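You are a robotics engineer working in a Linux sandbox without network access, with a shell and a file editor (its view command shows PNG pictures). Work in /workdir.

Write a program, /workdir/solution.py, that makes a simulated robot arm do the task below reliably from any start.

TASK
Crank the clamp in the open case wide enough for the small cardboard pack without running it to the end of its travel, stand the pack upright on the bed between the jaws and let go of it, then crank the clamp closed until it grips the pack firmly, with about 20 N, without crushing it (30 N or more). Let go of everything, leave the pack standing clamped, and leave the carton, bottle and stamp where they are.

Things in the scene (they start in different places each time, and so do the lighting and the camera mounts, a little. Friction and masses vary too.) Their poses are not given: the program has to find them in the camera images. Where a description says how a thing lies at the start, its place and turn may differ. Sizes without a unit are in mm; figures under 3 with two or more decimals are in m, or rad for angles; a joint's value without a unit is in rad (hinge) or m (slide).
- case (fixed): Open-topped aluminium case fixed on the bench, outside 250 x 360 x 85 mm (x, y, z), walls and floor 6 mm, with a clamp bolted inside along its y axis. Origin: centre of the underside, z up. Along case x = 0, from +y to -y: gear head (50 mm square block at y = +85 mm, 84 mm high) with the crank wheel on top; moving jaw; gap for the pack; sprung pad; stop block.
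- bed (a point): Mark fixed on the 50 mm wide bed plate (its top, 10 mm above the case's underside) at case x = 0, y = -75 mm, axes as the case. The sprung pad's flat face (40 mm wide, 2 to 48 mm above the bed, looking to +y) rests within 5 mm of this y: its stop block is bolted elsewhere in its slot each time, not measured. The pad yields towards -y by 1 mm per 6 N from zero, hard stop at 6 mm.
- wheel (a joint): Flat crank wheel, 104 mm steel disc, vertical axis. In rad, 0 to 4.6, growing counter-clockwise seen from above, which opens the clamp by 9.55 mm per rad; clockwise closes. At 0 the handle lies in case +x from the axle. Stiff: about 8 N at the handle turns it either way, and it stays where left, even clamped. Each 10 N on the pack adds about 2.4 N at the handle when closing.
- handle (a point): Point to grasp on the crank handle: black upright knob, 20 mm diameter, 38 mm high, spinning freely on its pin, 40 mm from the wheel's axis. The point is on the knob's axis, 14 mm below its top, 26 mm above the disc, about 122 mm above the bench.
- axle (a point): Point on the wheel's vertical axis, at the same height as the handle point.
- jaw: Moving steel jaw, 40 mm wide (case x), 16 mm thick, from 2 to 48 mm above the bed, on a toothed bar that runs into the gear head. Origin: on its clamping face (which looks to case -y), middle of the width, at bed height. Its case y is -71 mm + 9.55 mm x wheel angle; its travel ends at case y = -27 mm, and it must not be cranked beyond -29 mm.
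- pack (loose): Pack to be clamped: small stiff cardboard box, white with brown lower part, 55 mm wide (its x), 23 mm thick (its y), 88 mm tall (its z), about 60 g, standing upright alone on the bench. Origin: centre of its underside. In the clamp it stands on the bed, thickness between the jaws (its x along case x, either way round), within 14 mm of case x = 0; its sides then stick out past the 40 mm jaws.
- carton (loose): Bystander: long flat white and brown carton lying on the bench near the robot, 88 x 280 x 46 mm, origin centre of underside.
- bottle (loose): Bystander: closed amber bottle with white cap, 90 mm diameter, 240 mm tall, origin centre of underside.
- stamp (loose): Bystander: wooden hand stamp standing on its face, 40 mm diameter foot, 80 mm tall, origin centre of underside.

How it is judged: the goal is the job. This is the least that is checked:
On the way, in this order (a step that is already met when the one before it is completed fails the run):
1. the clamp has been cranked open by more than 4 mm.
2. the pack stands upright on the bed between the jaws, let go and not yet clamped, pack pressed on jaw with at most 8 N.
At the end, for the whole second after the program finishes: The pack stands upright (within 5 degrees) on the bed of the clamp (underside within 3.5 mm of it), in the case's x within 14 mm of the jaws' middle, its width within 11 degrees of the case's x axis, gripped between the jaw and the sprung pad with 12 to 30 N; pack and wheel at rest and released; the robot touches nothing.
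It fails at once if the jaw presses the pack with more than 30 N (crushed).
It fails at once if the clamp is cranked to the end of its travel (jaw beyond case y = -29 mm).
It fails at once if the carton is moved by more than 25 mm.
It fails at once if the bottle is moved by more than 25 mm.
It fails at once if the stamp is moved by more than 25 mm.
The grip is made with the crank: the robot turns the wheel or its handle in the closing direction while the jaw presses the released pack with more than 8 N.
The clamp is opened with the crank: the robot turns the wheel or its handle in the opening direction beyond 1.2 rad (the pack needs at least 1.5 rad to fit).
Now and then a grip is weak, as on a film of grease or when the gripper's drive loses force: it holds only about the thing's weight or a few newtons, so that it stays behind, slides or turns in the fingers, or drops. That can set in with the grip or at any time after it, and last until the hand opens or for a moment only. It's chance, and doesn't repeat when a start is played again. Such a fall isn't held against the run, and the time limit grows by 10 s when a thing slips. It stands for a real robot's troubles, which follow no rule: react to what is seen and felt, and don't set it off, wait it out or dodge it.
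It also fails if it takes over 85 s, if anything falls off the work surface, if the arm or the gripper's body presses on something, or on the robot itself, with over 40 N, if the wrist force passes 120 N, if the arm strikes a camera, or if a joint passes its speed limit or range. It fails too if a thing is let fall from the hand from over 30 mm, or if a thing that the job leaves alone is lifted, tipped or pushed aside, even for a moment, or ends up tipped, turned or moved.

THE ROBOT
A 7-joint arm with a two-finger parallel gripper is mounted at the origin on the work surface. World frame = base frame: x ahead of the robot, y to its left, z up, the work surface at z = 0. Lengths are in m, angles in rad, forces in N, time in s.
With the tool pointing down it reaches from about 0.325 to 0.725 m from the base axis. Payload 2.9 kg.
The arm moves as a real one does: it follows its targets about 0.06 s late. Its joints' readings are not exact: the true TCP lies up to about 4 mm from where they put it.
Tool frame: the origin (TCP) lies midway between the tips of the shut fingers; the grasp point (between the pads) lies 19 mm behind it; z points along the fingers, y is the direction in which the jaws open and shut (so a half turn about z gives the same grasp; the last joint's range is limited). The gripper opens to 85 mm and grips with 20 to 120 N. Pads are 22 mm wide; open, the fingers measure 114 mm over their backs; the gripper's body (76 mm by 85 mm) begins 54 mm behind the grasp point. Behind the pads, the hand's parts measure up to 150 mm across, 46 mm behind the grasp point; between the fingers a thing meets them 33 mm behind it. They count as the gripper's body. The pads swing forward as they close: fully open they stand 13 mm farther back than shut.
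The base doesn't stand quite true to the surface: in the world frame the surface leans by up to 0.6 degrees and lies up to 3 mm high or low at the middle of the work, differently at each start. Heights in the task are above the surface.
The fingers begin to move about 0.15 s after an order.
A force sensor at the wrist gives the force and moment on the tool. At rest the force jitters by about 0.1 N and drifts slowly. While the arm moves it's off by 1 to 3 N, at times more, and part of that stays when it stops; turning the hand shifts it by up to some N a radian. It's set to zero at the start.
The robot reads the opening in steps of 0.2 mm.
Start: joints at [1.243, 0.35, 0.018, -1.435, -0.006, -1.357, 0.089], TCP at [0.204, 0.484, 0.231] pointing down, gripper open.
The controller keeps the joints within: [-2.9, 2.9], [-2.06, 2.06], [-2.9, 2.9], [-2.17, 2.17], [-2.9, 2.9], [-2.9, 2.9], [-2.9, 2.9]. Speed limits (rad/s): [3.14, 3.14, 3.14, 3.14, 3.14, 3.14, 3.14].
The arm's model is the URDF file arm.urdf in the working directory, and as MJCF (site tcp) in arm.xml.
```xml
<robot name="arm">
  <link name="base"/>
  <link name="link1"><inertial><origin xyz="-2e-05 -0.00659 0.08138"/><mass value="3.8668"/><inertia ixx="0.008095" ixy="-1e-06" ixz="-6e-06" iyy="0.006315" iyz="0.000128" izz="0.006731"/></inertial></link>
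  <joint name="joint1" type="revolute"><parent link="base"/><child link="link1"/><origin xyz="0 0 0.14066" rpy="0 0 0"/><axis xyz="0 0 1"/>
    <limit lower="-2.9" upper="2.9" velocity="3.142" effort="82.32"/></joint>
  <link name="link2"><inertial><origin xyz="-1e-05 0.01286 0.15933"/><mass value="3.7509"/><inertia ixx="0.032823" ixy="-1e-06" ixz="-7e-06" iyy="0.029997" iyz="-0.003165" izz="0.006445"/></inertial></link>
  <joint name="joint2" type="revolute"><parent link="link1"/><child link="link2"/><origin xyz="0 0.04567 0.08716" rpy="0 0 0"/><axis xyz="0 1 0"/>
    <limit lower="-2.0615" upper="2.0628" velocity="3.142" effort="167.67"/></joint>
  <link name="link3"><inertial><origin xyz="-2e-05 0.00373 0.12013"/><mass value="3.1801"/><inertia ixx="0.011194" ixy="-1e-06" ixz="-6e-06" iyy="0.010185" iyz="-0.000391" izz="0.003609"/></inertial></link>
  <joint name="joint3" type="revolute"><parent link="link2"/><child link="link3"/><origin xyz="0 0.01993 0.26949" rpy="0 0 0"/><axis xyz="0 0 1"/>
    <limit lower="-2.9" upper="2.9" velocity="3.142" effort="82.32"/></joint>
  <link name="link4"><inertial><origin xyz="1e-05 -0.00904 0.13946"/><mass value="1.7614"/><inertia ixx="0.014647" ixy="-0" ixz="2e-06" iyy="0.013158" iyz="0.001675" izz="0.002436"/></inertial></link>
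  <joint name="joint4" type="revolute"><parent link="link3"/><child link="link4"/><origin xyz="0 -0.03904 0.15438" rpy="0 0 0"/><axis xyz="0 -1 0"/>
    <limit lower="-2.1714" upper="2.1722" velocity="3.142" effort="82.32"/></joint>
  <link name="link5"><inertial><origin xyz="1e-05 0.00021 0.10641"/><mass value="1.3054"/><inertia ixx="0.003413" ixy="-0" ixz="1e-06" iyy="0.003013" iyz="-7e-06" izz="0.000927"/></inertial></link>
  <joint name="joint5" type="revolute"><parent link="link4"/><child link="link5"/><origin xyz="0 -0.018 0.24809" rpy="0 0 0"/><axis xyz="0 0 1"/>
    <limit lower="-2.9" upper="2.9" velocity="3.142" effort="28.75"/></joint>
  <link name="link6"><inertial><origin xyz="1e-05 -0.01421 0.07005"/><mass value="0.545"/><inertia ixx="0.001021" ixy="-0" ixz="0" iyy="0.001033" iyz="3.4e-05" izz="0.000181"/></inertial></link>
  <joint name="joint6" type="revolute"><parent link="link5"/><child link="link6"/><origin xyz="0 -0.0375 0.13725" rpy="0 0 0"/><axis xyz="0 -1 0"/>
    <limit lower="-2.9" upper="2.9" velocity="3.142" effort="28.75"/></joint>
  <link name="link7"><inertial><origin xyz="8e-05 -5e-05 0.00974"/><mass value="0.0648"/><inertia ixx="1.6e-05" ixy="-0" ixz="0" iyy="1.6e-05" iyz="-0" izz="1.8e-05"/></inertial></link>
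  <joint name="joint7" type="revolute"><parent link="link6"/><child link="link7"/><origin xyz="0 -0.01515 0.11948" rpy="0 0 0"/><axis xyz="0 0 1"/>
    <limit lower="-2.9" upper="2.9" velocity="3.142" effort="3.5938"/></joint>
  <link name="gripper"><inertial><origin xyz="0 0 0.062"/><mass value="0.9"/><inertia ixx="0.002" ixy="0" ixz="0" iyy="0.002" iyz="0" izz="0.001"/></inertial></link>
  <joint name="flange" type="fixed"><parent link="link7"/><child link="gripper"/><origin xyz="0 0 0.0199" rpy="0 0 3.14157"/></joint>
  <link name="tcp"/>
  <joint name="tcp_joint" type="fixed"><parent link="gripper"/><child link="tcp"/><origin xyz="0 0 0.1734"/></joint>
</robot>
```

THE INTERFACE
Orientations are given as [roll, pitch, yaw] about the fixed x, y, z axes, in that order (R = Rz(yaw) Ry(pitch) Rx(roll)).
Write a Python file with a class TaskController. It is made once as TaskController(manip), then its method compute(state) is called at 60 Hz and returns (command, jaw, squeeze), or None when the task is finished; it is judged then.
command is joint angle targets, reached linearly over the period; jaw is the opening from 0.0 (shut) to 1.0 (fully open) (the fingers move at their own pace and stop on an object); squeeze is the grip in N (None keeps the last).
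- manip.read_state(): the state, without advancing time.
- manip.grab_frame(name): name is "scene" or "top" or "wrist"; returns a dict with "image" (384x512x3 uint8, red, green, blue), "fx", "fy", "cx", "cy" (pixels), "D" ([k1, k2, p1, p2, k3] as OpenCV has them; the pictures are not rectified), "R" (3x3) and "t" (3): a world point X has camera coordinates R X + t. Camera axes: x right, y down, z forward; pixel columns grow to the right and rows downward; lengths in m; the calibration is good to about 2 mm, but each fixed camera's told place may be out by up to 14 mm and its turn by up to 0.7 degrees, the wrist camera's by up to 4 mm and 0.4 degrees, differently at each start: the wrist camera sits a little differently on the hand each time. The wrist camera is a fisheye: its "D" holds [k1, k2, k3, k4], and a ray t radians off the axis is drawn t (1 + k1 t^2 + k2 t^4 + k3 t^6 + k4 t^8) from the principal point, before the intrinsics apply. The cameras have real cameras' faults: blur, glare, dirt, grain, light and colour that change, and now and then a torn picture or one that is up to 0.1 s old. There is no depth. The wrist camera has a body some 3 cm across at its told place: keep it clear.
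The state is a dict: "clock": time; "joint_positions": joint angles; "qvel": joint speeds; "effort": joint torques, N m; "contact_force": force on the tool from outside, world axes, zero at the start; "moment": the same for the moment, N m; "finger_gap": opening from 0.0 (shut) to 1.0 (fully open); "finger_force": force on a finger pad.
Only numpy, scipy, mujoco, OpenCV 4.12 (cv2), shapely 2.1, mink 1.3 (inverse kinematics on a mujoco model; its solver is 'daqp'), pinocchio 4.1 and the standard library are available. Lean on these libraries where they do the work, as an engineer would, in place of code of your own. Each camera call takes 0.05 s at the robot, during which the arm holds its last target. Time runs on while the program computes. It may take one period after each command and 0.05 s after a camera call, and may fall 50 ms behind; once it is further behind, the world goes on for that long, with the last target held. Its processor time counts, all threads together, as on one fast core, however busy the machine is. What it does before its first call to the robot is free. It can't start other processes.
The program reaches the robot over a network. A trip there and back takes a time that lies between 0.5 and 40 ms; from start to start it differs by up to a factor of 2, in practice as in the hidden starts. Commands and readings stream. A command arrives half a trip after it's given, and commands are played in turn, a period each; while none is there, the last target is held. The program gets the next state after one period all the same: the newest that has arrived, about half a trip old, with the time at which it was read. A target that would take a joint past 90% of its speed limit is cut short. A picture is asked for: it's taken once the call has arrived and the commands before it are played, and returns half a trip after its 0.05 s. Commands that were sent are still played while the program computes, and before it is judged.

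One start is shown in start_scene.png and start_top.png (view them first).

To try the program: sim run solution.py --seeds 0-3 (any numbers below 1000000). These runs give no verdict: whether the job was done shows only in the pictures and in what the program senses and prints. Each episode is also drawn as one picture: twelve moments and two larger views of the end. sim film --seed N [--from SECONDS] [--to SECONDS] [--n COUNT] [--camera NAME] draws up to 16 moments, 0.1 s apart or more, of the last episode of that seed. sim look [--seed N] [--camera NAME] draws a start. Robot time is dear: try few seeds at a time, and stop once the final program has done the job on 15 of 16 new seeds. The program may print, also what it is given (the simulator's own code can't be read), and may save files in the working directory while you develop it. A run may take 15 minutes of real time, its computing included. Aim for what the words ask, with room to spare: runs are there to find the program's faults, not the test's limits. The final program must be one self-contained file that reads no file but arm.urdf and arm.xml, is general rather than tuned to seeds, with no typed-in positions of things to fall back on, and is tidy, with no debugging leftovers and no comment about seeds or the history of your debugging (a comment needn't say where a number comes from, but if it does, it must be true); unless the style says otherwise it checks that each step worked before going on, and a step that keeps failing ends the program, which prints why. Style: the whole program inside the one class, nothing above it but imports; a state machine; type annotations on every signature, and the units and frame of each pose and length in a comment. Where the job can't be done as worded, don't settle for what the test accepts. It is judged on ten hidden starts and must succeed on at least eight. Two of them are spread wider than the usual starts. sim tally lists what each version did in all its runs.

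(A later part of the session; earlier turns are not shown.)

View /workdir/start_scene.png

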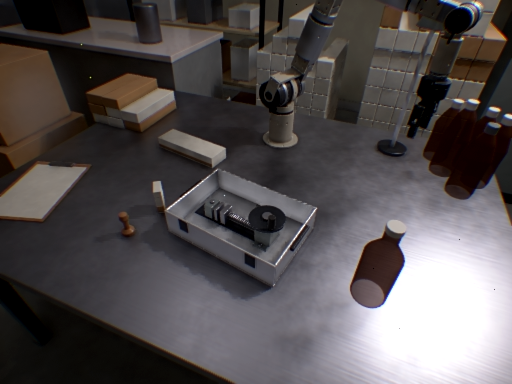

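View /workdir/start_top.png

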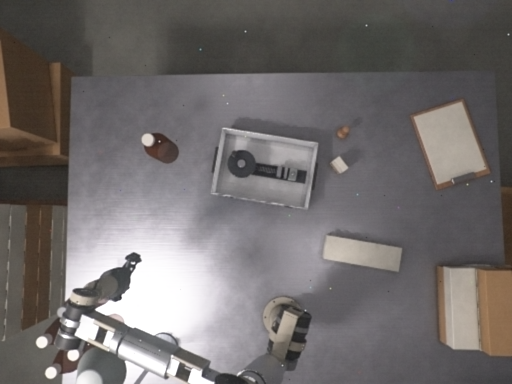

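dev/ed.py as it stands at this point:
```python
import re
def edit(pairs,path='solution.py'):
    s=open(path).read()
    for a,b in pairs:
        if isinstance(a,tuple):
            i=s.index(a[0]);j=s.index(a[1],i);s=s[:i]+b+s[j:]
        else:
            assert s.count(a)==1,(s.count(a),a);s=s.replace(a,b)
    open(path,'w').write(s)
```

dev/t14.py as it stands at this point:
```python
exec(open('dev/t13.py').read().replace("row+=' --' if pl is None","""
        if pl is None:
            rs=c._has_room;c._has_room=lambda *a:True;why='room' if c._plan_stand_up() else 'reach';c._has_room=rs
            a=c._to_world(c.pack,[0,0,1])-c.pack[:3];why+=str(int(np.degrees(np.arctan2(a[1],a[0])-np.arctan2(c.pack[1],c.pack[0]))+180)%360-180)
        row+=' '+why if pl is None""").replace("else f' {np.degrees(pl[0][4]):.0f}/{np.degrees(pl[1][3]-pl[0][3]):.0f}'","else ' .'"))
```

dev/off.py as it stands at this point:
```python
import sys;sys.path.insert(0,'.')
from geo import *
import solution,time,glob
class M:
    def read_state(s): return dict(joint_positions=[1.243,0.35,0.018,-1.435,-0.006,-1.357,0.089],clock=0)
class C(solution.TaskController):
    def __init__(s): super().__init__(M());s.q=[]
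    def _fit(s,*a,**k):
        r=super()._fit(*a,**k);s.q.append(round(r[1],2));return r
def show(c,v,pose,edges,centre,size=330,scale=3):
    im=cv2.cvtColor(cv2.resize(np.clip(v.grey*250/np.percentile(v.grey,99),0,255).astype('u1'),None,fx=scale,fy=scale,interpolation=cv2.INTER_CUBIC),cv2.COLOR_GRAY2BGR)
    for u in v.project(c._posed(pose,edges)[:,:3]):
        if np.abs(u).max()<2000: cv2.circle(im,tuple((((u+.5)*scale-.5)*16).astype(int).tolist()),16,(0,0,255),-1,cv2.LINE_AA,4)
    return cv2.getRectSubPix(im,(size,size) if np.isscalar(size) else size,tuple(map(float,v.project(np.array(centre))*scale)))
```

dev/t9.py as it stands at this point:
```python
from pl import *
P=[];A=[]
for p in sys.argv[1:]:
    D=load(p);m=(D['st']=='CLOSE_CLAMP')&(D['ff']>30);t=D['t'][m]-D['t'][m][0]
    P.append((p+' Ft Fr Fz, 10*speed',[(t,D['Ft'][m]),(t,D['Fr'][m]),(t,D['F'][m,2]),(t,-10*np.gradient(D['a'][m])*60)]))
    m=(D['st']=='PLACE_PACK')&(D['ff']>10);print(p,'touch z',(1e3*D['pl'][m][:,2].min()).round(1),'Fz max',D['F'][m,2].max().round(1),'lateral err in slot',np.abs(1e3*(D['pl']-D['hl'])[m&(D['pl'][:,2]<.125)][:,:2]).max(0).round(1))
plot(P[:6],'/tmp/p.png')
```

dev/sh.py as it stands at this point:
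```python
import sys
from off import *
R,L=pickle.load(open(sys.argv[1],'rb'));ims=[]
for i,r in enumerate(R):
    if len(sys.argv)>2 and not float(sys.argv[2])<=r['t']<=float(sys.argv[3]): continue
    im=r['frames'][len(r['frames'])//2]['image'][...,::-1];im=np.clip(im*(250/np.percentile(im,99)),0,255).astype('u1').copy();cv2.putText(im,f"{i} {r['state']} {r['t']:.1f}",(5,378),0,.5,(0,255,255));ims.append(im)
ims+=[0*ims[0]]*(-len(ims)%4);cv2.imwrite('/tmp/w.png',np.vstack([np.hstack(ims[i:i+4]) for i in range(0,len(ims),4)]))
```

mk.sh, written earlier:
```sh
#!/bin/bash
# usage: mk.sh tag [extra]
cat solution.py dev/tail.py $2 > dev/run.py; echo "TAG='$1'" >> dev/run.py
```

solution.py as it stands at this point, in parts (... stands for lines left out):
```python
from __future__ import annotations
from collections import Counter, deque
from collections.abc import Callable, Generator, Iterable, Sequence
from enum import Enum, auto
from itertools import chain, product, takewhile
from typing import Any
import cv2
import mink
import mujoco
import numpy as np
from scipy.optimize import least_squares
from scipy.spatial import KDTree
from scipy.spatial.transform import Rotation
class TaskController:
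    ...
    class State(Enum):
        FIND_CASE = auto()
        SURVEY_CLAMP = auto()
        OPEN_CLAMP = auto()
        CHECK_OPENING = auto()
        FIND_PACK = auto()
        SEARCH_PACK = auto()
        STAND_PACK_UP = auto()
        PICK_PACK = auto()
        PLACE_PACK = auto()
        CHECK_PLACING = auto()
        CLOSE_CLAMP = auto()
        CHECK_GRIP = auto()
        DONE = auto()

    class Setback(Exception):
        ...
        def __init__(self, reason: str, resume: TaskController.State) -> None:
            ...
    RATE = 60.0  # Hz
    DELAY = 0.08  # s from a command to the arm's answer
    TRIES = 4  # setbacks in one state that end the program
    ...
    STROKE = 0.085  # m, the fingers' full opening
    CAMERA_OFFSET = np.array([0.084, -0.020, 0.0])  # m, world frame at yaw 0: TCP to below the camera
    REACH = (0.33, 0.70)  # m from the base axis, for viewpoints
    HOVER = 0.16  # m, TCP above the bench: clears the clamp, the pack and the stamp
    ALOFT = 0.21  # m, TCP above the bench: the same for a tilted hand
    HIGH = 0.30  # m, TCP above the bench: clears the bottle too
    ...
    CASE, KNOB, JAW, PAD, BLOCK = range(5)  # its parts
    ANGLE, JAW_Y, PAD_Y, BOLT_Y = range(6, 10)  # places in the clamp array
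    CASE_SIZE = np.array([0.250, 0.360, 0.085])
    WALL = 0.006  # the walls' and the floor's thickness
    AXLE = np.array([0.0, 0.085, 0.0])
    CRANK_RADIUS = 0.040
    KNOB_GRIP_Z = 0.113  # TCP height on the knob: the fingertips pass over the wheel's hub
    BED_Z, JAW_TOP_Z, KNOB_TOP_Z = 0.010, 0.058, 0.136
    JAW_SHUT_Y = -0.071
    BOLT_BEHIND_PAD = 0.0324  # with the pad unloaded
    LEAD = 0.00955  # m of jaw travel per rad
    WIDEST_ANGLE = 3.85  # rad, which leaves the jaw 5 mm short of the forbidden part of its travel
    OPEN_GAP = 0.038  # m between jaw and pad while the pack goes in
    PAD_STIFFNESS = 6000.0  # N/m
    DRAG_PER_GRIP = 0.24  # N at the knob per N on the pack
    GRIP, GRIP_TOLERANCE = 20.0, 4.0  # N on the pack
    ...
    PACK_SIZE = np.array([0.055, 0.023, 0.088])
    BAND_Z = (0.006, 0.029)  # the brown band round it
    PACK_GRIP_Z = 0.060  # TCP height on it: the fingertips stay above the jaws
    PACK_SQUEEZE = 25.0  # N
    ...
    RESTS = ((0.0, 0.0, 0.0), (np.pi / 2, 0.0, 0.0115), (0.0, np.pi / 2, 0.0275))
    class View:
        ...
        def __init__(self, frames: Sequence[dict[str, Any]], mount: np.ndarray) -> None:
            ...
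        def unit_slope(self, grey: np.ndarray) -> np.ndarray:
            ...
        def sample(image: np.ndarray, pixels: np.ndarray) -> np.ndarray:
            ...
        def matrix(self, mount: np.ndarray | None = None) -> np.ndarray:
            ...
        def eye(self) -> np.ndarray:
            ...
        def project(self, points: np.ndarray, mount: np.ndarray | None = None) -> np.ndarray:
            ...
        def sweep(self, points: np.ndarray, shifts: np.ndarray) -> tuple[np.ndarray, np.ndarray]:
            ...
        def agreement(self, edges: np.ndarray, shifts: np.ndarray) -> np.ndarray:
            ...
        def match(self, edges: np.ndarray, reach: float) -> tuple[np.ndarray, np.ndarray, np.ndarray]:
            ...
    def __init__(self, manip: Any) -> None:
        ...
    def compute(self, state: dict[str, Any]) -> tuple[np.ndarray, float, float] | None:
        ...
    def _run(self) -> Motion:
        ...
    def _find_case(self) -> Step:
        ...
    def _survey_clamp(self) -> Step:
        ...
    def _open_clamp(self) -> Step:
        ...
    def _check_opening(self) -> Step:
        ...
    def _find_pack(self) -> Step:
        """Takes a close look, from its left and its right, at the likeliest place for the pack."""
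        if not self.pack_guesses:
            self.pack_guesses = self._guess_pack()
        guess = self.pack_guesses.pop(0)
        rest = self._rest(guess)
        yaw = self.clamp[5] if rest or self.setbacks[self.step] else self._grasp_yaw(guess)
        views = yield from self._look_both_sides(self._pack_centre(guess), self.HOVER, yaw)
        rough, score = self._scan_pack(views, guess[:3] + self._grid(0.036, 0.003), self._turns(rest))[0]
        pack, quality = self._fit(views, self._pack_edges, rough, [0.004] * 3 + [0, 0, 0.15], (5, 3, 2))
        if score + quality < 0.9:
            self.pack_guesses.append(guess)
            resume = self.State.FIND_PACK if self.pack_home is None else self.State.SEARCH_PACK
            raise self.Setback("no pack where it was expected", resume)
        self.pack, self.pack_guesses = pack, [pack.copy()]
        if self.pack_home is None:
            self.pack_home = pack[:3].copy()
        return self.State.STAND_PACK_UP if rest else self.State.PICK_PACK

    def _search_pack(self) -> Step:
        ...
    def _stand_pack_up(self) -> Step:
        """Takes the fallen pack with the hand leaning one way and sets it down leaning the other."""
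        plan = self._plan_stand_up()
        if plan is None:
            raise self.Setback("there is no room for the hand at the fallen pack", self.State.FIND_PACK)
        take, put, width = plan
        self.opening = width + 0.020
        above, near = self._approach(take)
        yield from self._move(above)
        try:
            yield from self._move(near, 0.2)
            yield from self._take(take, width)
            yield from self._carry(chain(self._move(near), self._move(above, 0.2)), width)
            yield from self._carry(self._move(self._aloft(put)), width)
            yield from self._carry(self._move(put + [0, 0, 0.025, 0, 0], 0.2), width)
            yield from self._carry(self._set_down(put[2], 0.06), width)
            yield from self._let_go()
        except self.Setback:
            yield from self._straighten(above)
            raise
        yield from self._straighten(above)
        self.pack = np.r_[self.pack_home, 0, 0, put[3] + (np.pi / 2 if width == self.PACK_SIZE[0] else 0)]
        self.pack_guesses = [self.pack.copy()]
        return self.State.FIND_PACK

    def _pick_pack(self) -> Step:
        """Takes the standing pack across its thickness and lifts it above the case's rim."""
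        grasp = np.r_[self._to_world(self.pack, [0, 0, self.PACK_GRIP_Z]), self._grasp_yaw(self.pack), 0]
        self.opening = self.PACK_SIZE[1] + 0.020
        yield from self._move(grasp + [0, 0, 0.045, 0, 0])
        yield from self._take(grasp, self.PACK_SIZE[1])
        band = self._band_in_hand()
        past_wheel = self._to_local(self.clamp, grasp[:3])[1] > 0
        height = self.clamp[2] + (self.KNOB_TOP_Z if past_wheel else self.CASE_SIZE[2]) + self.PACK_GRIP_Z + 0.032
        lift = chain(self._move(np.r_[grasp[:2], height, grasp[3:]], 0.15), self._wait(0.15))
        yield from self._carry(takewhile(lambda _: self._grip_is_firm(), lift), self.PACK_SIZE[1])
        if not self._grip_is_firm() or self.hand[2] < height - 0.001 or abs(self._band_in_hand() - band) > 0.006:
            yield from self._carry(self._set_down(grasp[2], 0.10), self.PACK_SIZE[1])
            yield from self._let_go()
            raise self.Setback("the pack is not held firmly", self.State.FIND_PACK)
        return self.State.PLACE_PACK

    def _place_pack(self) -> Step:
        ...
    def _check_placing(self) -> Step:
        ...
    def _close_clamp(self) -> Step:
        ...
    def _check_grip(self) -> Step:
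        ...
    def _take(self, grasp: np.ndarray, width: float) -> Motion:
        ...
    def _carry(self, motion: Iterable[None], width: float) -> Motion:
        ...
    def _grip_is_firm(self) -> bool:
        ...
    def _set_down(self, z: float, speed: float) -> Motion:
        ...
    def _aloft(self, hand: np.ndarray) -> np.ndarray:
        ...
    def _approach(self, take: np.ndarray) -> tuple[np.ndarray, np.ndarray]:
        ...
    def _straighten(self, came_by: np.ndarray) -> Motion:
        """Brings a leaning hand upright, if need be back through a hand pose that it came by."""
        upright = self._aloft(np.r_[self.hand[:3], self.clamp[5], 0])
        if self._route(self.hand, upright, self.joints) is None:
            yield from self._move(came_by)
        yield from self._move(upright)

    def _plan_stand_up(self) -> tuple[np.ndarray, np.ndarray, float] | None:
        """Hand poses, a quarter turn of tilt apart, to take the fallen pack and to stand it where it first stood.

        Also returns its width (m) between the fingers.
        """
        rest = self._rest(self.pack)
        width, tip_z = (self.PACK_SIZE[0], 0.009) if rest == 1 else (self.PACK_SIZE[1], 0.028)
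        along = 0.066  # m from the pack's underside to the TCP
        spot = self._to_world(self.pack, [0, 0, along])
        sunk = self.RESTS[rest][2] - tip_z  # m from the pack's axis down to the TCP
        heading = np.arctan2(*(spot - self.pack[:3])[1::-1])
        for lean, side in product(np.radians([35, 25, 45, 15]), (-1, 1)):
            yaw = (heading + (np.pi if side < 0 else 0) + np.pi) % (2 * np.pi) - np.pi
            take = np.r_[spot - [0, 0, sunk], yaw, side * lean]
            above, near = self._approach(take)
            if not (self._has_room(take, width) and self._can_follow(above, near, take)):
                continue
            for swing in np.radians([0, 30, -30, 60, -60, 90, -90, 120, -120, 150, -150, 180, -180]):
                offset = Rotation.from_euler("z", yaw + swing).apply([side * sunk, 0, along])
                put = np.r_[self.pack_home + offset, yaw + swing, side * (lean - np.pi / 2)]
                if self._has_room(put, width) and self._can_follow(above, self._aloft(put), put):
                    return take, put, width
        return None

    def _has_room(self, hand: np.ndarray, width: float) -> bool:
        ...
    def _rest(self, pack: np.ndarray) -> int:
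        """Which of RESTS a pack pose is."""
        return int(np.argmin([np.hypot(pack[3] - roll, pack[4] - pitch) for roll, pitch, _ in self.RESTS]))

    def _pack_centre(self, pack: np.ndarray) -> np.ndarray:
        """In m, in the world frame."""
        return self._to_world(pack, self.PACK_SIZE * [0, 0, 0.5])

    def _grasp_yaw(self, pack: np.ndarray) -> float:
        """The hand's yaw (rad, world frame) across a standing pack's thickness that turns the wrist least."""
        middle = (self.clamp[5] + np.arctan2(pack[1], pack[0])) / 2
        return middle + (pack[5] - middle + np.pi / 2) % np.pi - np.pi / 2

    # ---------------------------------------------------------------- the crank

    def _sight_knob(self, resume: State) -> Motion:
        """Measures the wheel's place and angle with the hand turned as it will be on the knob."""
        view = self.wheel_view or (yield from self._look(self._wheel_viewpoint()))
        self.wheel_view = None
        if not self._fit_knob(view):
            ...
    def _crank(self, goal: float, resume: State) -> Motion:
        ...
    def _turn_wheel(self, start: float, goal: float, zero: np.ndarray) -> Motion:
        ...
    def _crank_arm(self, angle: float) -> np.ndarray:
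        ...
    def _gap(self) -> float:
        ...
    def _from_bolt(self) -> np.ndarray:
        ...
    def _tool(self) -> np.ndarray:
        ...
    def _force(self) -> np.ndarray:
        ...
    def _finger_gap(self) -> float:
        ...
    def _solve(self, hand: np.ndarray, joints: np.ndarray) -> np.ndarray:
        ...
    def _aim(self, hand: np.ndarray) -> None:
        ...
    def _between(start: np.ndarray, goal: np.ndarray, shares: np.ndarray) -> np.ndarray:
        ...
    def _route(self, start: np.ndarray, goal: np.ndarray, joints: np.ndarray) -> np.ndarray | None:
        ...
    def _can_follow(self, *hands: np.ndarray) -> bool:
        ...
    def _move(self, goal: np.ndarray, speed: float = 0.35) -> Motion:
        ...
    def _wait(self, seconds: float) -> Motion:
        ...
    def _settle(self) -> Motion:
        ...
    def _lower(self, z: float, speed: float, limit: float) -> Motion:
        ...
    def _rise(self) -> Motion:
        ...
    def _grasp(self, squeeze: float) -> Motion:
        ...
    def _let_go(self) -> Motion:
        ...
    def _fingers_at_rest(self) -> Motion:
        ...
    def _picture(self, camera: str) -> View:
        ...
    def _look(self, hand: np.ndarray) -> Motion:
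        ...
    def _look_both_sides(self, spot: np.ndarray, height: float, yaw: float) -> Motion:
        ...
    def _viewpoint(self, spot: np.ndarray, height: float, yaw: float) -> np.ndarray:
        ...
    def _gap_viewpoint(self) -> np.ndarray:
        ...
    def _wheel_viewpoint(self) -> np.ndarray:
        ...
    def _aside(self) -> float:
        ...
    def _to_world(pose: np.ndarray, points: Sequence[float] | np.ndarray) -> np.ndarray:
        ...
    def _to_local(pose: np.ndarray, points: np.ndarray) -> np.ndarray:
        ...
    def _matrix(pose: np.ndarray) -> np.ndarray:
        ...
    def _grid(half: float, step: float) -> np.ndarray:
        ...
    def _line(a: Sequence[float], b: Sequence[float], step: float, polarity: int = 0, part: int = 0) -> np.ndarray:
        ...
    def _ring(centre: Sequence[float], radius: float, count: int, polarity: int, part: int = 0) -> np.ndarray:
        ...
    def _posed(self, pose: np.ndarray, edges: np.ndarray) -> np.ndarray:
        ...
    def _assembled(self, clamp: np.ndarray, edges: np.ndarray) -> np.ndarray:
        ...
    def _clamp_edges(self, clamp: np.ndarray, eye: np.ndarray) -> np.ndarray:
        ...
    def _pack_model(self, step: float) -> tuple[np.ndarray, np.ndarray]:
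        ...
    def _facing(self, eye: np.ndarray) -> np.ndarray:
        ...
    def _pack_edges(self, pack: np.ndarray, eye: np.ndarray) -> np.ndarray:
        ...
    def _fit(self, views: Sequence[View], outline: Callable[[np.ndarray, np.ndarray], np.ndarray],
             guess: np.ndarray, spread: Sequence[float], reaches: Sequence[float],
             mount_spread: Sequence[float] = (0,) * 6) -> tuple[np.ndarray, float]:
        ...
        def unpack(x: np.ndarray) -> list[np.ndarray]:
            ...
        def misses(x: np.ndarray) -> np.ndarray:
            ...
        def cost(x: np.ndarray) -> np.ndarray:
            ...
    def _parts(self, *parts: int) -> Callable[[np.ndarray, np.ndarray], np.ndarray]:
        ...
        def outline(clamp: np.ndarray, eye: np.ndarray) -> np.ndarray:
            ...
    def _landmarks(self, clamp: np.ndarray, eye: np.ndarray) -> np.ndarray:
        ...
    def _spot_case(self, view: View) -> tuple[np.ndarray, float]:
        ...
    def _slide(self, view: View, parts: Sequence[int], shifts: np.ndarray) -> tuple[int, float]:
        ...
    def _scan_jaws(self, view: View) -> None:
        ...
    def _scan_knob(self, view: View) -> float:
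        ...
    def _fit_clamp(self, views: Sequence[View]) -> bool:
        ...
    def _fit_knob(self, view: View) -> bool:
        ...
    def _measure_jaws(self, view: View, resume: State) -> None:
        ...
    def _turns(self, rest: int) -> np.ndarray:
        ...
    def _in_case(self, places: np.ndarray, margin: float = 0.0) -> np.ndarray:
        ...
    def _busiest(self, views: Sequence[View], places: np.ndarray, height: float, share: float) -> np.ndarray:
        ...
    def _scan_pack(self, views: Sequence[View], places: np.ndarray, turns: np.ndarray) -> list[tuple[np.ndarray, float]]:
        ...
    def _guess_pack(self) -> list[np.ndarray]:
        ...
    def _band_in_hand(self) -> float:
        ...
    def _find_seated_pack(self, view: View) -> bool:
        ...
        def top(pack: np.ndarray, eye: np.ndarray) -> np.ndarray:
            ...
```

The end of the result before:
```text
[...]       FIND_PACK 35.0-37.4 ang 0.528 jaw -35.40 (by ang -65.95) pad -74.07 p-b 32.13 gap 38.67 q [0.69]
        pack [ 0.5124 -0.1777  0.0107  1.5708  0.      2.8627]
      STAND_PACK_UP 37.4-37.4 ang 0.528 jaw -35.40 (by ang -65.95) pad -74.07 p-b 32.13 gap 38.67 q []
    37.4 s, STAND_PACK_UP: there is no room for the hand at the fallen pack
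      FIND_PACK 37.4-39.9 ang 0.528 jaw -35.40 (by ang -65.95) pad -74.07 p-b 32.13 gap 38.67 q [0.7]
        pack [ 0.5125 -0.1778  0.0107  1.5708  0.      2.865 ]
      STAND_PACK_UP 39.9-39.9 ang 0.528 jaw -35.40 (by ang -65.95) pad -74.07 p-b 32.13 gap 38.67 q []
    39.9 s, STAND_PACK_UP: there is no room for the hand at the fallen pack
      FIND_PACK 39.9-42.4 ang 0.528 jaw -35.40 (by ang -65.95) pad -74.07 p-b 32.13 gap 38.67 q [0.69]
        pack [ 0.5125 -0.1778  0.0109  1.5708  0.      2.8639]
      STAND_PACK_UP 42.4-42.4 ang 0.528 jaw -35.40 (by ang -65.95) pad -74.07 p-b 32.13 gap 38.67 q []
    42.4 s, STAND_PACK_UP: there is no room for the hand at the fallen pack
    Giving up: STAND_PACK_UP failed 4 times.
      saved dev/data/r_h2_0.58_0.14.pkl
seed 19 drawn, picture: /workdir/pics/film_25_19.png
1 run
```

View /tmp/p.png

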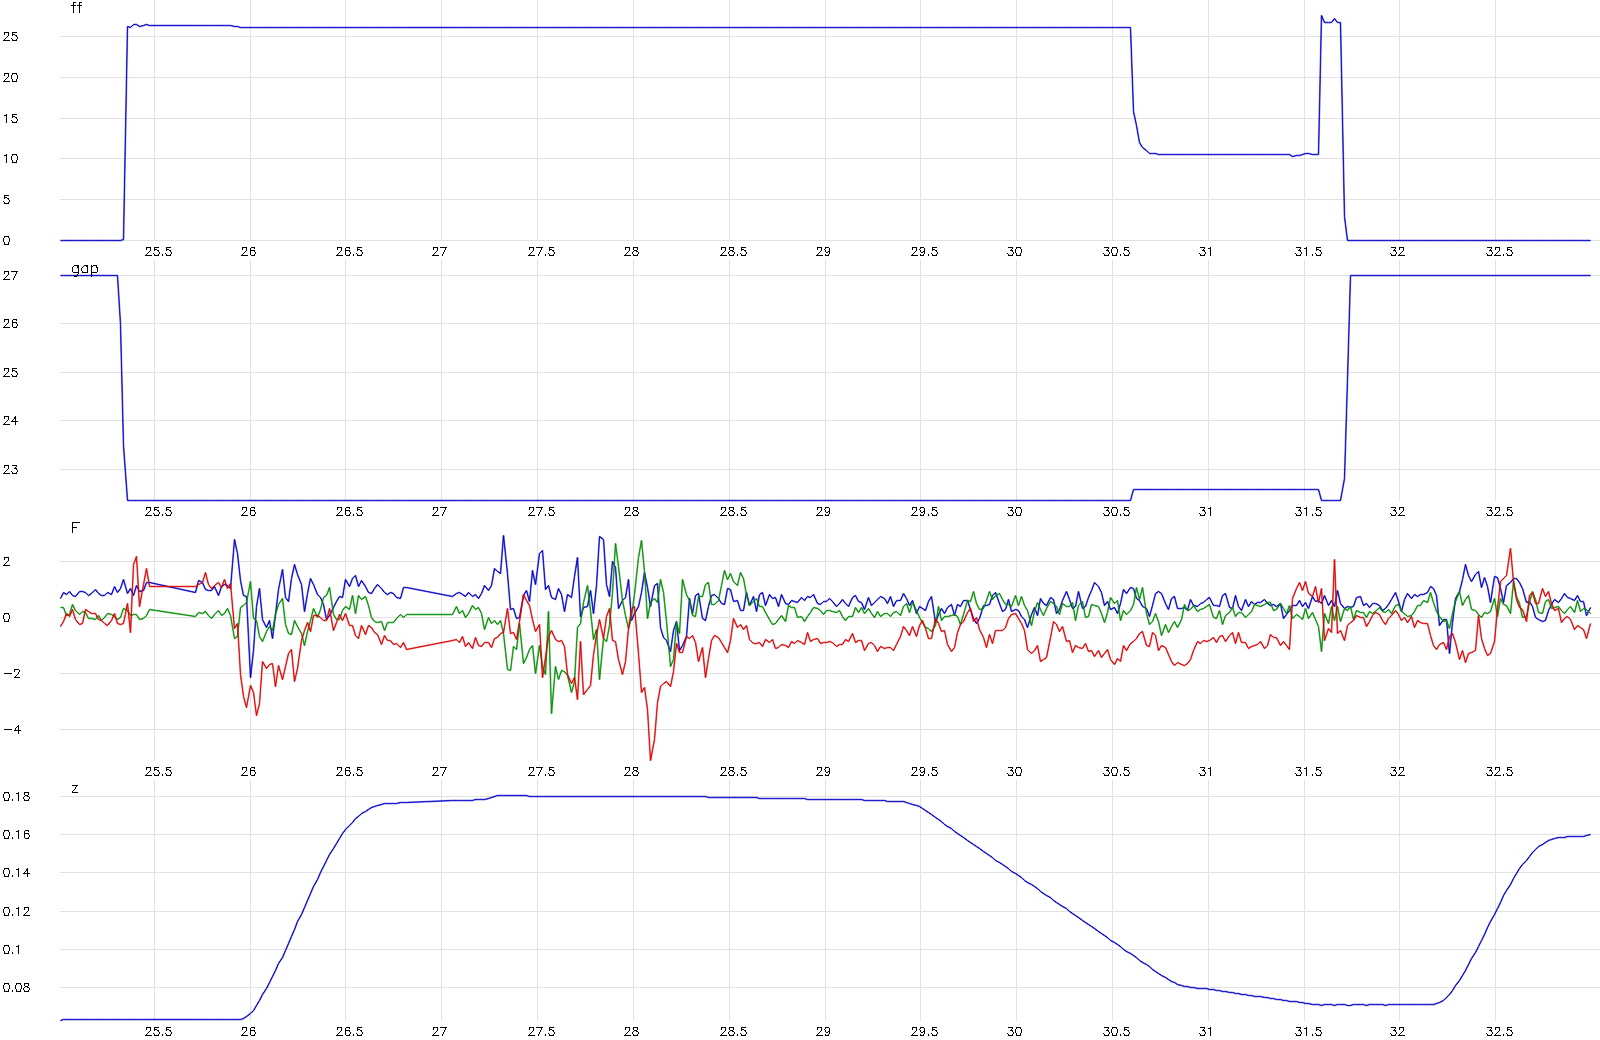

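```bash
cd /workdir; export OMP_NUM_THREADS=1; cat > /tmp/e9.py <<'EOF'
import sys;sys.path.insert(0,'dev')
from ed import edit
edit([
('np.radians([35, 25, 45, 15])','np.radians([35, 25, 45, 15, 6])'),
('''            for swing in np.radians([0, 30''','''            tilt = min(np.pi / 2 - lean, np.radians(75))  # the pack rocks upright from what this leaves
            for swing in np.radians([0, 30'''),
('yaw + swing, side * (lean - np.pi / 2)]','yaw + swing, -side * tilt]'),
('Hand poses, a quarter turn of tilt apart, to take the fallen pack and to stand it where it first stood.','Hand poses, about a quarter turn of tilt apart, to take the fallen pack and stand it where it first stood.'),
])
EOF
python /tmp/e9.py; python dev/t14.py; cat > dev/t16.py <<'EOF'
from off import *
for p in sorted(glob.glob('dev/data/r_h2*')+glob.glob('dev/data/r_g1*')):
    R,L=pickle.load(open(p,'rb'));c=C();r=[r for r in R if r['state']=='PICK_PACK'][0];c.clamp=r['clamp'].copy();c.fixed_views=[c.View(R[i]['frames'],c.mounts[R[i]['cam']]) for i in(0,1)];c._guess_pack()
    c.pack_home=r['pack'][:3];f=R[-1];c.pack=f['pack'];c.hand=f['hand'];c.joints=np.array(f['joints']);print(c.pack,c._to_local(c.clamp,c._to_world(c.pack,[0,0,.088])),c._plan_stand_up())
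EOF
python dev/t16.py
```

```text
[ 0.38 -0.29]  . . . . room-145 . . . . room-176 . . . . . . 0.22
[ 0.45 -0.31]  . . . . room-175 room70 . . . . . . room36 . . . 0.21
[ 0.53 -0.23]  . . room154 . . . . . . room132 . room156 . . . . 0.14
[ 0.54 -0.38]  . . . . . . . . . reach-3 . . . . . . 0.19
[ 0.38 -0.27]  . . . . . . . . . . . . . . . room169 0.17
[ 0.53 -0.24]  . . . . room80 . . . . . . . . . . . 0.1
[ 0.6  -0.37]  . . . . reach-12 reach10 . . . . reach-51 . . . reach59 . 0.24
[ 0.62 -0.24]  reach-16 . . . . . reach-29 reach14 . . . . . . . . 0.19
0.859375
[ 0.569  -0.2896  0.0133  1.5708  0.      0.6582] [ 0.1354 -0.5086  0.0172] (array([ 0.6094, -0.3419,  0.0108, -0.9126,  0.2618]), array([ 0.5001, -0.3091,  0.0674,  0.1346, -1.309 ]), np.float64(0.055))
[ 0.5125 -0.1778  0.0107  1.5708  0.      2.865 ] [ 0.0307 -0.2294  0.0154] (array([ 0.5305, -0.1143,  0.0082,  1.2942,  0.1047]), array([ 0.5157, -0.2027,  0.0631,  1.2942, -1.309 ]), np.float64(0.055))
```

```bash
cd /workdir; . dev/runf.sh; runf i1 19 "('PLACE_PACK',0.0,0.2,0.38)" | tail -18
cat > dev/fault2.py <<'EOF'

_B3=TaskController
class TaskController(_B3):
    first=True;weak=True
    def _close_clamp(s):
        if s.first: s.first=False;s.squash+=(20-FIRST)/6000
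        return (yield from super()._close_clamp())
    def compute(s,state):
        if WEAK and s.weak and s.cur=='PICK_PACK' and state['finger_force']>10 and s.hand[2]>0.10: s.weak=False;s.until=state['clock']+.5
        if not s.weak and state['clock']<s.until: state=dict(state,finger_force=11.)
        return super().compute(state)
EOF
dev/mk.sh i2 "dev/fault.py dev/fault2.py"; echo "FAULT=('X',0,0,0);FIRST=14;WEAK=1" >> dev/run.py; sim run dev/run.py --seeds 20
dev/mk.sh i3 "dev/fault.py dev/fault2.py"; echo "FAULT=('OPEN_CLAMP',1.5,0.5,0.6);FIRST=25.5;WEAK=0" >> dev/run.py; sim run dev/run.py --seeds 21; python dev/t9.py dev/data/r_i[23]*
```

View /tmp/p.png

```text
      STAND_PACK_UP 36.4-36.4 ang 0.503 jaw -35.44 (by ang -66.19) pad -73.90 p-b 32.03 gap 38.46 q []
    36.4 s, STAND_PACK_UP: there is no room for the hand at the fallen pack
      FIND_PACK 36.4-39.8 ang 0.503 jaw -35.44 (by ang -66.19) pad -73.90 p-b 32.03 gap 38.46 q [0.76]
        pack [ 0.5461 -0.1619  0.0106  1.5708  0.      2.1789]
      STAND_PACK_UP 39.8-39.8 ang 0.503 jaw -35.44 (by ang -66.19) pad -73.90 p-b 32.03 gap 38.46 q []
    39.8 s, STAND_PACK_UP: there is no room for the hand at the fallen pack
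      FIND_PACK 39.8-42.0 ang 0.503 jaw -35.44 (by ang -66.19) pad -73.90 p-b 32.03 gap 38.46 q [0.75]
        pack [ 0.5462 -0.162   0.0106  1.5708  0.      2.1824]
      STAND_PACK_UP 42.0-42.0 ang 0.503 jaw -35.44 (by ang -66.19) pad -73.90 p-b 32.03 gap 38.46 q []
    42.0 s, STAND_PACK_UP: there is no room for the hand at the fallen pack
      FIND_PACK 42.0-44.6 ang 0.503 jaw -35.44 (by ang -66.19) pad -73.90 p-b 32.03 gap 38.46 q [0.76]
        pack [ 0.5461 -0.1619  0.0103  1.5708  0.      2.1803]
      STAND_PACK_UP 44.6-44.6 ang 0.503 jaw -35.44 (by ang -66.19) pad -73.90 p-b 32.03 gap 38.46 q []
    44.6 s, STAND_PACK_UP: there is no room for the hand at the fallen pack
    Giving up: STAND_PACK_UP failed 4 times.
      saved dev/data/r_i1_0.58_0.14.pkl
seed 19 drawn, picture: /workdir/pics/film_26_19.png
1 run
seed 20: ran (65.24 s, 0.69 s of it while the program computed)
  peaks (forces smoothed over 0.04 s; joint_speed as a share of its limit): {'wrist_N': 15.13, 'joint_speed': 0.79}
  printed:
      FIND_CASE 0.0-0.0 ang 0.000 jaw -71.00 (by ang -71.00) pad -75.00 p-b 32.40 gap 4.00 q []
      SURVEY_CLAMP 0.0-7.2 ang 0.576 jaw -65.93 (by ang -65.50) pad -79.94 p-b 32.35 gap 14.01 q [0.91, 0.89]
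        case [ 0.5604  0.1249 -0.0023 -0.0032 -0.0012  0.0205] mount [-0.0008  0.0018 -0.0005 -0.0051 -0.0026 -0.001 ]
      OPEN_CLAMP 7.2-14.9 ang 0.565 jaw -65.93 (by ang -65.61) pad -79.94 p-b 32.35 gap 14.01 q [0.91, 0.71]
      CHECK_OPENING 14.9-16.6 ang 0.565 jaw -41.77 (by ang -65.61) pad -80.03 p-b 32.35 gap 38.26 q [0.75, 0.98]
      FIND_PACK 16.6-21.0 ang 0.565 jaw -41.77 (by ang -65.61) pad -80.03 p-b 32.35 gap 38.26 q [0.81, 0.9, 0.71]
        pack [ 0.4005 -0.1771  0.0014  0.      0.      0.5918]
        band 37.4 ff 25.7 gap 22.4
      PICK_PACK 21.0-27.7 ang 0.565 jaw -41.77 (by ang -65.61) pad -80.03 p-b 32.35 gap 38.26 q []
    27.7 s, PICK_PACK: the pack is not held firmly
      FIND_PACK 27.7-30.5 ang 0.565 jaw -41.77 (by ang -65.61) pad -80.03 p-b 32.35 gap 38.26 q [0.73]
        pack [ 0.4003 -0.1778  0.0011  0.      0.      0.5934]
        band 37.6 ff 26.0 gap 22.4
        band 37.8 ff 25.7 gap 22.4
      PICK_PACK 30.5-34.4 ang 0.565 jaw -41.77 (by ang -65.61) pad -80.03 p-b 32.35 gap 38.26 q []
      PLACE_PACK 34.4-40.6 ang 0.565 jaw -41.77 (by ang -65.61) pad -80.03 p-b 32.35 gap 38.26 q []
      CHECK_PLACING 40.6-41.8 ang 0.565 jaw -41.80 (by ang -65.61) pad -80.06 p-b 32.27 gap 38.26 q [0.98, 0.85, 0.98]
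      CLOSE_CLAMP 41.8-52.2 ang 3.048 jaw -41.80 (by ang -41.89) pad -80.06 p-b 32.27 gap 38.26 q [0.92, 0.59]
        by jaw/pad N [14.6 15.6] by pack 14.9 drag 8.03 pack [ -1.2 -71.1  10. ]
      CHECK_GRIP 52.2-54.1 ang 3.048 jaw -59.51 (by ang -41.89) pad -82.69 p-b 29.67 gap 23.18 q [0.97, 0.9, 0.96]
    54.1 s, CHECK_GRIP: the pack is held with 15 N
      CLOSE_CLAMP 54.1-61.6 ang 1.215 jaw -59.51 (by ang -59.40) pad -82.69 p-b 29.67 gap 23.18 q [0.92, 0.75]
        by jaw/pad N [20.2 20.4] by pack 19.3 drag 8.03 pack [ -1.2 -71.8  10. ]
      CHECK_GRIP 61.6-63.6 ang 1.215 jaw -60.49 (by ang -59.40) pad -83.53 p-b 28.87 gap 23.03 q [0.87, 0.79, 0.96]
    Done at 63.6 s: the pack is held with 20.2 N.
      saved dev/data/r_i2_0.56_0.13.pkl
seed 20 drawn, picture: /workdir/pics/film_27_20.png
1 run
seed 21: ran (54.92 s, 0.64 s of it while the program computed)
  peaks (forces smoothed over 0.04 s; joint_speed as a share of its limit): {'wrist_N': 16.01, 'joint_speed': 0.79}
  printed:
      FIND_CASE 0.0-0.0 ang 0.000 jaw -71.00 (by ang -71.00) pad -75.00 p-b 32.40 gap 4.00 q []
      SURVEY_CLAMP 0.0-7.0 ang 0.706 jaw -64.73 (by ang -64.25) pad -70.75 p-b 32.57 gap 6.02 q [0.82, 0.83]
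        case [ 0.6315  0.0188 -0.0027 -0.0026  0.0142 -0.2868] mount [-0.0001  0.0027 -0.0003 -0.0011  0.0038 -0.0029]
      INJECTED 11.3 [ 0.662  0.15   0.113 -1.858  0.   ]
      OPEN_CLAMP 7.0-12.8 ang 0.701 jaw -64.73 (by ang -64.30) pad -70.75 p-b 32.57 gap 6.02 q [0.79, 0.56]
    12.8 s, OPEN_CLAMP: the knob slipped in the fingers
      CHECK_OPENING 12.8-14.9 ang 0.701 jaw -54.44 (by ang -64.30) pad -70.70 p-b 32.30 gap 16.26 q [0.84, 0.98]
    14.9 s, CHECK_OPENING: the gap is only 16 mm
      OPEN_CLAMP 14.9-23.9 ang 1.762 jaw -54.44 (by ang -54.17) pad -70.70 p-b 32.30 gap 16.26 q [0.77, 0.68]
      CHECK_OPENING 23.9-25.8 ang 1.762 jaw -33.88 (by ang -54.17) pad -70.59 p-b 32.36 gap 36.70 q [0.87, 0.98]
      FIND_PACK 25.8-30.3 ang 1.762 jaw -33.88 (by ang -54.17) pad -70.59 p-b 32.36 gap 36.70 q [0.95, 0.93, 0.61]
        pack [ 0.5113 -0.3637  0.0018  0.      0.      1.4482]
        band 40.0 ff 26.4 gap 22.4
        band 39.1 ff 26.2 gap 22.4
      PICK_PACK 30.3-34.7 ang 1.762 jaw -33.88 (by ang -54.17) pad -70.59 p-b 32.36 gap 36.70 q []
      PLACE_PACK 34.7-40.6 ang 1.762 jaw -33.88 (by ang -54.17) pad -70.59 p-b 32.36 gap 36.70 q []
      CHECK_PLACING 40.6-41.8 ang 1.762 jaw -34.24 (by ang -54.17) pad -71.03 p-b 31.97 gap 36.78 q [0.78, 0.85, 0.99]
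      CLOSE_CLAMP 41.8-51.4 ang 3.868 jaw -34.24 (by ang -34.06) pad -71.03 p-b 31.97 gap 36.78 q [0.76, 0.59]
        by jaw/pad N [23.1 20.1] by pack 22.3 drag 8.34 pack [  1.1 -63.3  10. ]
      CHECK_GRIP 51.4-53.3 ang 3.868 jaw -51.84 (by ang -34.06) pad -74.42 p-b 28.62 gap 22.58 q [0.95, 0.88, 0.92]
    Done at 53.3 s: the pack is held with 22.3 N.
      saved dev/data/r_i3_0.63_0.02.pkl
seed 21 drawn, picture: /workdir/pics/film_28_21.png
1 run
dev/data/r_i2_0.56_0.13.pkl touch z 72.6 Fz max 9.4 lateral err in slot [0.2 0.4]
dev/data/r_i3_0.63_0.02.pkl touch z 71.7 Fz max 10.5 lateral err in slot [0.4 1. ]
```

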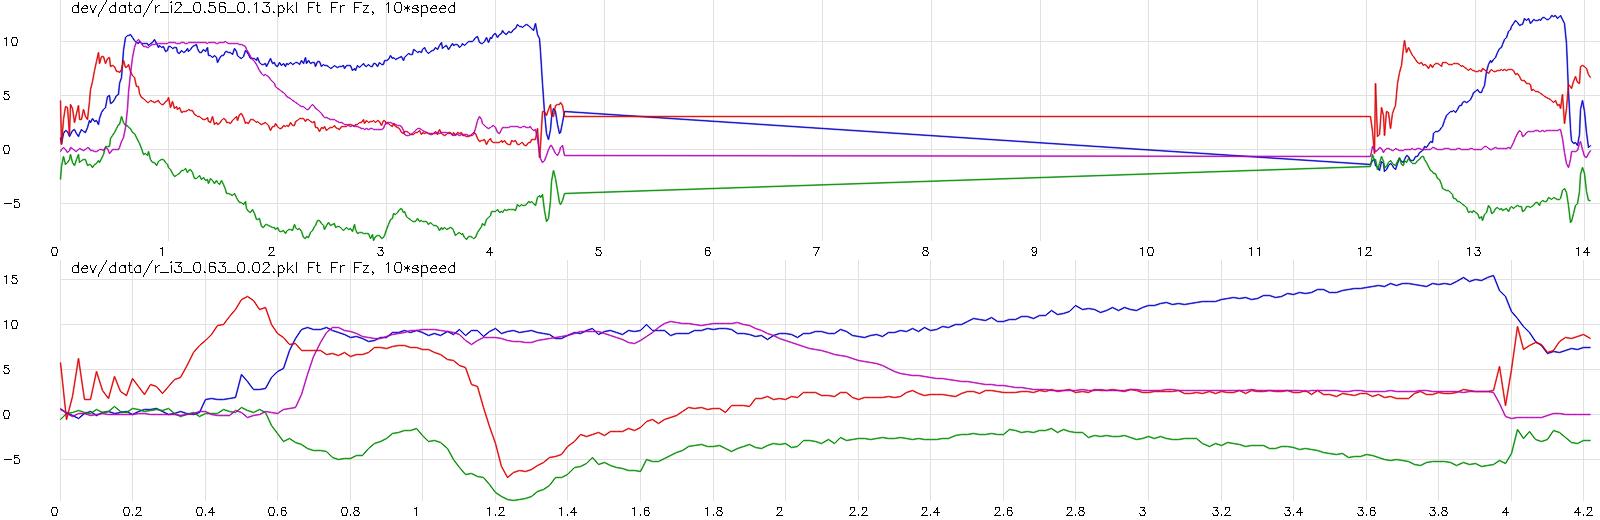

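```bash
cd /workdir; export OMP_NUM_THREADS=1; cat > dev/t17.py <<'EOF'
from off import *
R,L=pickle.load(open(glob.glob('dev/data/r_i1*')[0],'rb'));c=C();r=[r for r in R if r['state']=='PICK_PACK'][0];c.clamp=r['clamp'].copy();c.fixed_views=[c.View(R[i]['frames'],c.mounts[R[i]['cam']]) for i in(0,1)];c._guess_pack()
c.pack_home=r['pack'][:3];f=R[-1];c.pack=f['pack'];c.hand=f['hand'];c.joints=np.array(f['joints']);print(c.pack,c._to_local(c.clamp,c._to_world(c.pack,[0,0,.088])),c.bystanders[c.bystanders[:,1]<.2].mean(0))
import solution
a=np.any
def an(h,*k,**kw):
    if isinstance(h,list): print([int(x.sum()) for x in h],end=' ')
    return a(h,*k,**kw)
np.any=an;hr=c._has_room;c._has_room=lambda h,w:(hr(h,w),print(np.degrees(h[3:]).round()))[0];cf=c._can_follow;c._can_follow=lambda *h:(lambda r:(r,print(' follow',r))[0])(cf(*h))
print(c._plan_stand_up())
EOF
python dev/t17.py; python dev/sh.py dev/data/r_i1* 29 37
```

View /tmp/w.png

```text
[ 0.5462 -0.162   0.0106  1.5708  0.      2.1824] [ 0.1143 -0.2224  0.0151] [ 0.7438 -0.1436 -0.0031]
[283, 0, 0, 0, 0] [-145.  -35.]
[283, 0, 0, 0, 0] [35. 35.]
[202, 0, 0, 0, 0] [-145.  -25.]
[202, 0, 0, 0, 0] [35. 25.]
[344, 0, 0, 0, 5] [-145.  -45.]
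[344, 252, 0, 0, 5] [35. 45.]
[123, 0, 0, 0, 0] [-145.  -15.]
[123, 0, 0, 0, 0] [35. 15.]
[61, 0, 0, 0, 0] [-145.   -6.]
[61, 0, 0, 0, 0] [35.  6.]
None
```

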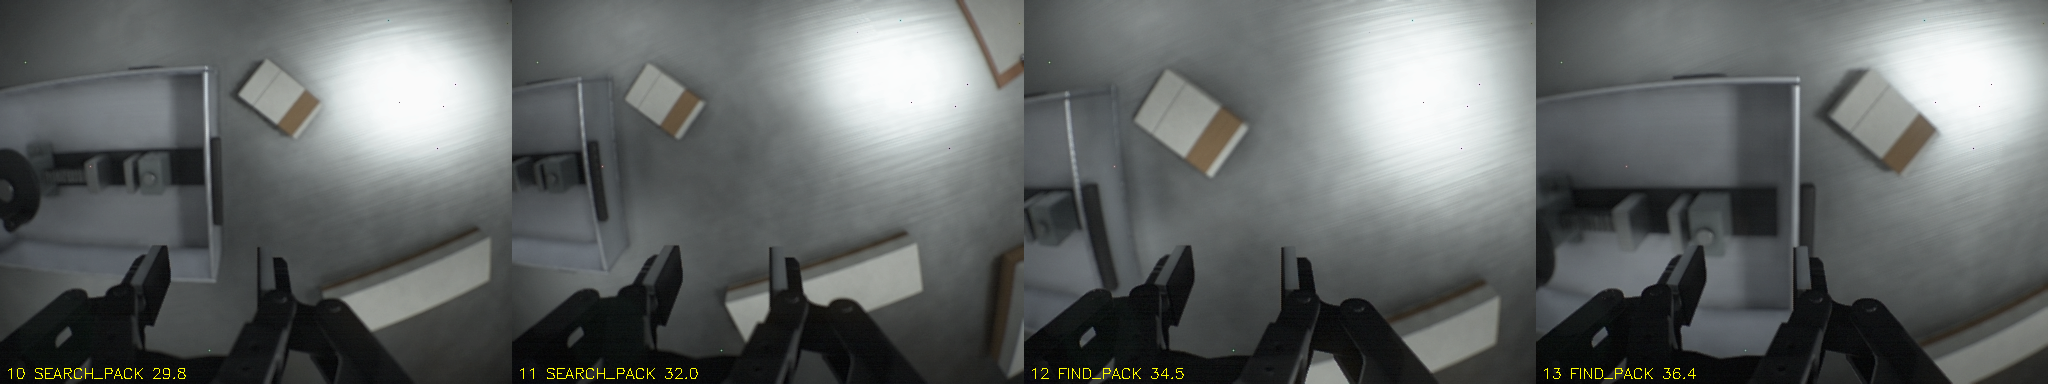

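```bash
cd /workdir; export OMP_NUM_THREADS=1; cat > /tmp/e10.py <<'EOF'
import sys;sys.path.insert(0,'dev')
from ed import edit
edit([
('''        STAND_PACK_UP = auto()
''','''        STAND_PACK_UP = auto()
        PULL_PACK_CLEAR = auto()
'''),
('"there is no room for the hand at the fallen pack", self.State.FIND_PACK)','"the hand cannot lean over the fallen pack", self.State.PULL_PACK_CLEAR)'),
('''    def _pick_pack(self)''','''    def _pull_pack_clear(self) -> Step:
        """Pulls the fallen pack back by its foot, away from whatever its top points at."""
        take, width = self._fallen_grasp(0.025)
        pull = -0.065 * np.array([np.cos(take[3]), np.sin(take[3]), 0, 0, 0])  # m, world frame
        take[3] = self._nearest_yaw(take[3], take)
        if not (self._has_room(take, width) and self._has_room(take + pull, width)):
            raise self.Setback("there is no room for the hand at the fallen pack", self.State.PULL_PACK_CLEAR)
        self.opening = width + 0.020
        yield from self._move(np.r_[take[:2], self.hand[2], take[3:]])
        yield from self._move(take + [0, 0, 0.035, 0, 0], 0.2)
        yield from self._take(take, width)
        yield from self._carry(self._move(take + pull + [0, 0, 0.002, 0, 0]), width)
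        yield from self._let_go()
        self.pack[:2] += pull[:2]
        self.pack_guesses = [self.pack.copy()]
        return self.State.FIND_PACK

    def _pick_pack(self)'''),
(('        rest = self._rest(self.pack)\n        width, tip_z','            above, near = self._approach(take)\n            if'),'''        along = 0.066  # m from the pack's underside to the TCP
        grasp, width = self._fallen_grasp(along)
        sunk = self.pack[2] - grasp[2]  # m from the pack's axis down to the TCP
        for lean, side in product(np.radians([35, 25, 45, 15, 6]), (-1, 1)):
            yaw = grasp[3] if side > 0 else grasp[3] - np.copysign(np.pi, grasp[3])
            take = np.r_[grasp[:3], yaw, side * lean]
'''),
('''    def _plan_stand_up(self)''','''    def _fallen_grasp(self, along: float) -> tuple[np.ndarray, float]:
        """The upright hand pose, its x axis towards the fallen pack's top, this far (m) from the pack's underside.

        Also returns the pack's width (m) between the fingers.
        """
        spot = self._to_world(self.pack, [0, 0, along])
        x, y, _ = spot - self.pack[:3]
        on_broad_side = self._rest(self.pack) == 1
        grasp = np.r_[spot - [0, 0, 0.0025 * on_broad_side], np.arctan2(y, x), 0]
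        return grasp, self.PACK_SIZE[0 if on_broad_side else 1]

    def _plan_stand_up(self)'''),
(('    def _grasp_yaw','    # ---------------------------------------------------------------- the crank'),'''    def _nearest_yaw(self, yaw: float, place: np.ndarray) -> float:
        """This hand yaw (rad, world frame) or its opposite, whichever turns the wrist less at a world place (m)."""
        middle = (self.clamp[5] + np.arctan2(place[1], place[0])) / 2
        return middle + (yaw - middle + np.pi / 2) % np.pi - np.pi / 2

'''),
('self._grasp_yaw(guess)','self._nearest_yaw(guess[5], guess)'),
('''        grasp = np.r_[self._to_world(self.pack, [0, 0, self.PACK_GRIP_Z]), self._grasp_yaw(self.pack), 0]
''','''        grasp = np.r_[self.pack[:3] + [0, 0, self.PACK_GRIP_Z], self._nearest_yaw(self.pack[5], self.pack), 0]
'''),
])
EOF
python /tmp/e10.py; python dev/t14.py | tail -1; . dev/runf.sh; runf j1 19 "('PLACE_PACK',0.0,0.2,0.38)" | tail -28
```

```text
0.859375
      OPEN_CLAMP 6.9-15.9 ang 0.528 jaw -67.02 (by ang -65.95) pad -73.87 p-b 32.14 gap 6.85 q [0.92, 0.71]
      CHECK_OPENING 15.9-17.7 ang 0.528 jaw -35.19 (by ang -65.95) pad -74.08 p-b 32.16 gap 38.88 q [0.87, 1.0]
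      FIND_PACK 17.7-22.1 ang 0.528 jaw -35.19 (by ang -65.95) pad -74.08 p-b 32.16 gap 38.88 q [0.92, 0.97, 0.69]
        pack [ 0.5148 -0.2051 -0.0032  0.      0.     -0.069 ]
        band 38.6 ff 25.1 gap 22.4
        band 38.7 ff 24.6 gap 22.4
      PICK_PACK 22.1-26.1 ang 0.528 jaw -35.19 (by ang -65.95) pad -74.08 p-b 32.16 gap 38.88 q []
      INJECTED 26.3 [ 0.515 -0.205  0.174 -0.069  0.   ]
      PLACE_PACK 26.1-27.4 ang 0.528 jaw -35.19 (by ang -65.95) pad -74.08 p-b 32.16 gap 38.88 q []
    27.4 s, PLACE_PACK: the pack slipped out of the fingers
      SEARCH_PACK 27.4-30.5 ang 0.528 jaw -35.19 (by ang -65.95) pad -74.08 p-b 32.16 gap 38.88 q []
      FIND_PACK 30.5-34.3 ang 0.528 jaw -35.19 (by ang -65.95) pad -74.08 p-b 32.16 gap 38.88 q [0.72]
        pack [ 0.5155 -0.1806  0.0105  1.5708  0.      3.1751]
      STAND_PACK_UP 34.3-48.4 ang 0.528 jaw -35.19 (by ang -65.95) pad -74.08 p-b 32.16 gap 38.88 q []
      FIND_PACK 48.4-51.4 ang 0.528 jaw -35.19 (by ang -65.95) pad -74.08 p-b 32.16 gap 38.88 q [0.63]
        pack [ 0.514  -0.214  -0.0014  0.      0.      0.0149]
        band 36.9 ff 26.1 gap 22.4
        band 37.4 ff 25.7 gap 22.4
      PICK_PACK 51.4-55.6 ang 0.528 jaw -35.19 (by ang -65.95) pad -74.08 p-b 32.16 gap 38.88 q []
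      PLACE_PACK 55.6-61.4 ang 0.528 jaw -35.19 (by ang -65.95) pad -74.08 p-b 32.16 gap 38.88 q []
      CHECK_PLACING 61.4-62.3 ang 0.528 jaw -34.97 (by ang -65.95) pad -74.27 p-b 32.12 gap 39.30 q [0.76, 0.92, 1.0]
      CLOSE_CLAMP 62.3-72.6 ang 3.805 jaw -34.97 (by ang -34.67) pad -74.27 p-b 32.12 gap 39.30 q [0.89, 0.75]
        by jaw/pad N [19.3 22.5] by pack 23.7 drag 8.19 pack [ -2.  -66.6  10. ]
      CHECK_GRIP 72.6-74.7 ang 3.805 jaw -54.01 (by ang -34.67) pad -77.95 p-b 28.36 gap 23.94 q [0.74, 0.91, 1.0]
    Done at 74.7 s: the pack is held with 22.5 N.
      saved dev/data/r_j1_0.58_0.14.pkl
seed 19 drawn, picture: /workdir/pics/film_29_19.png
1 run
```

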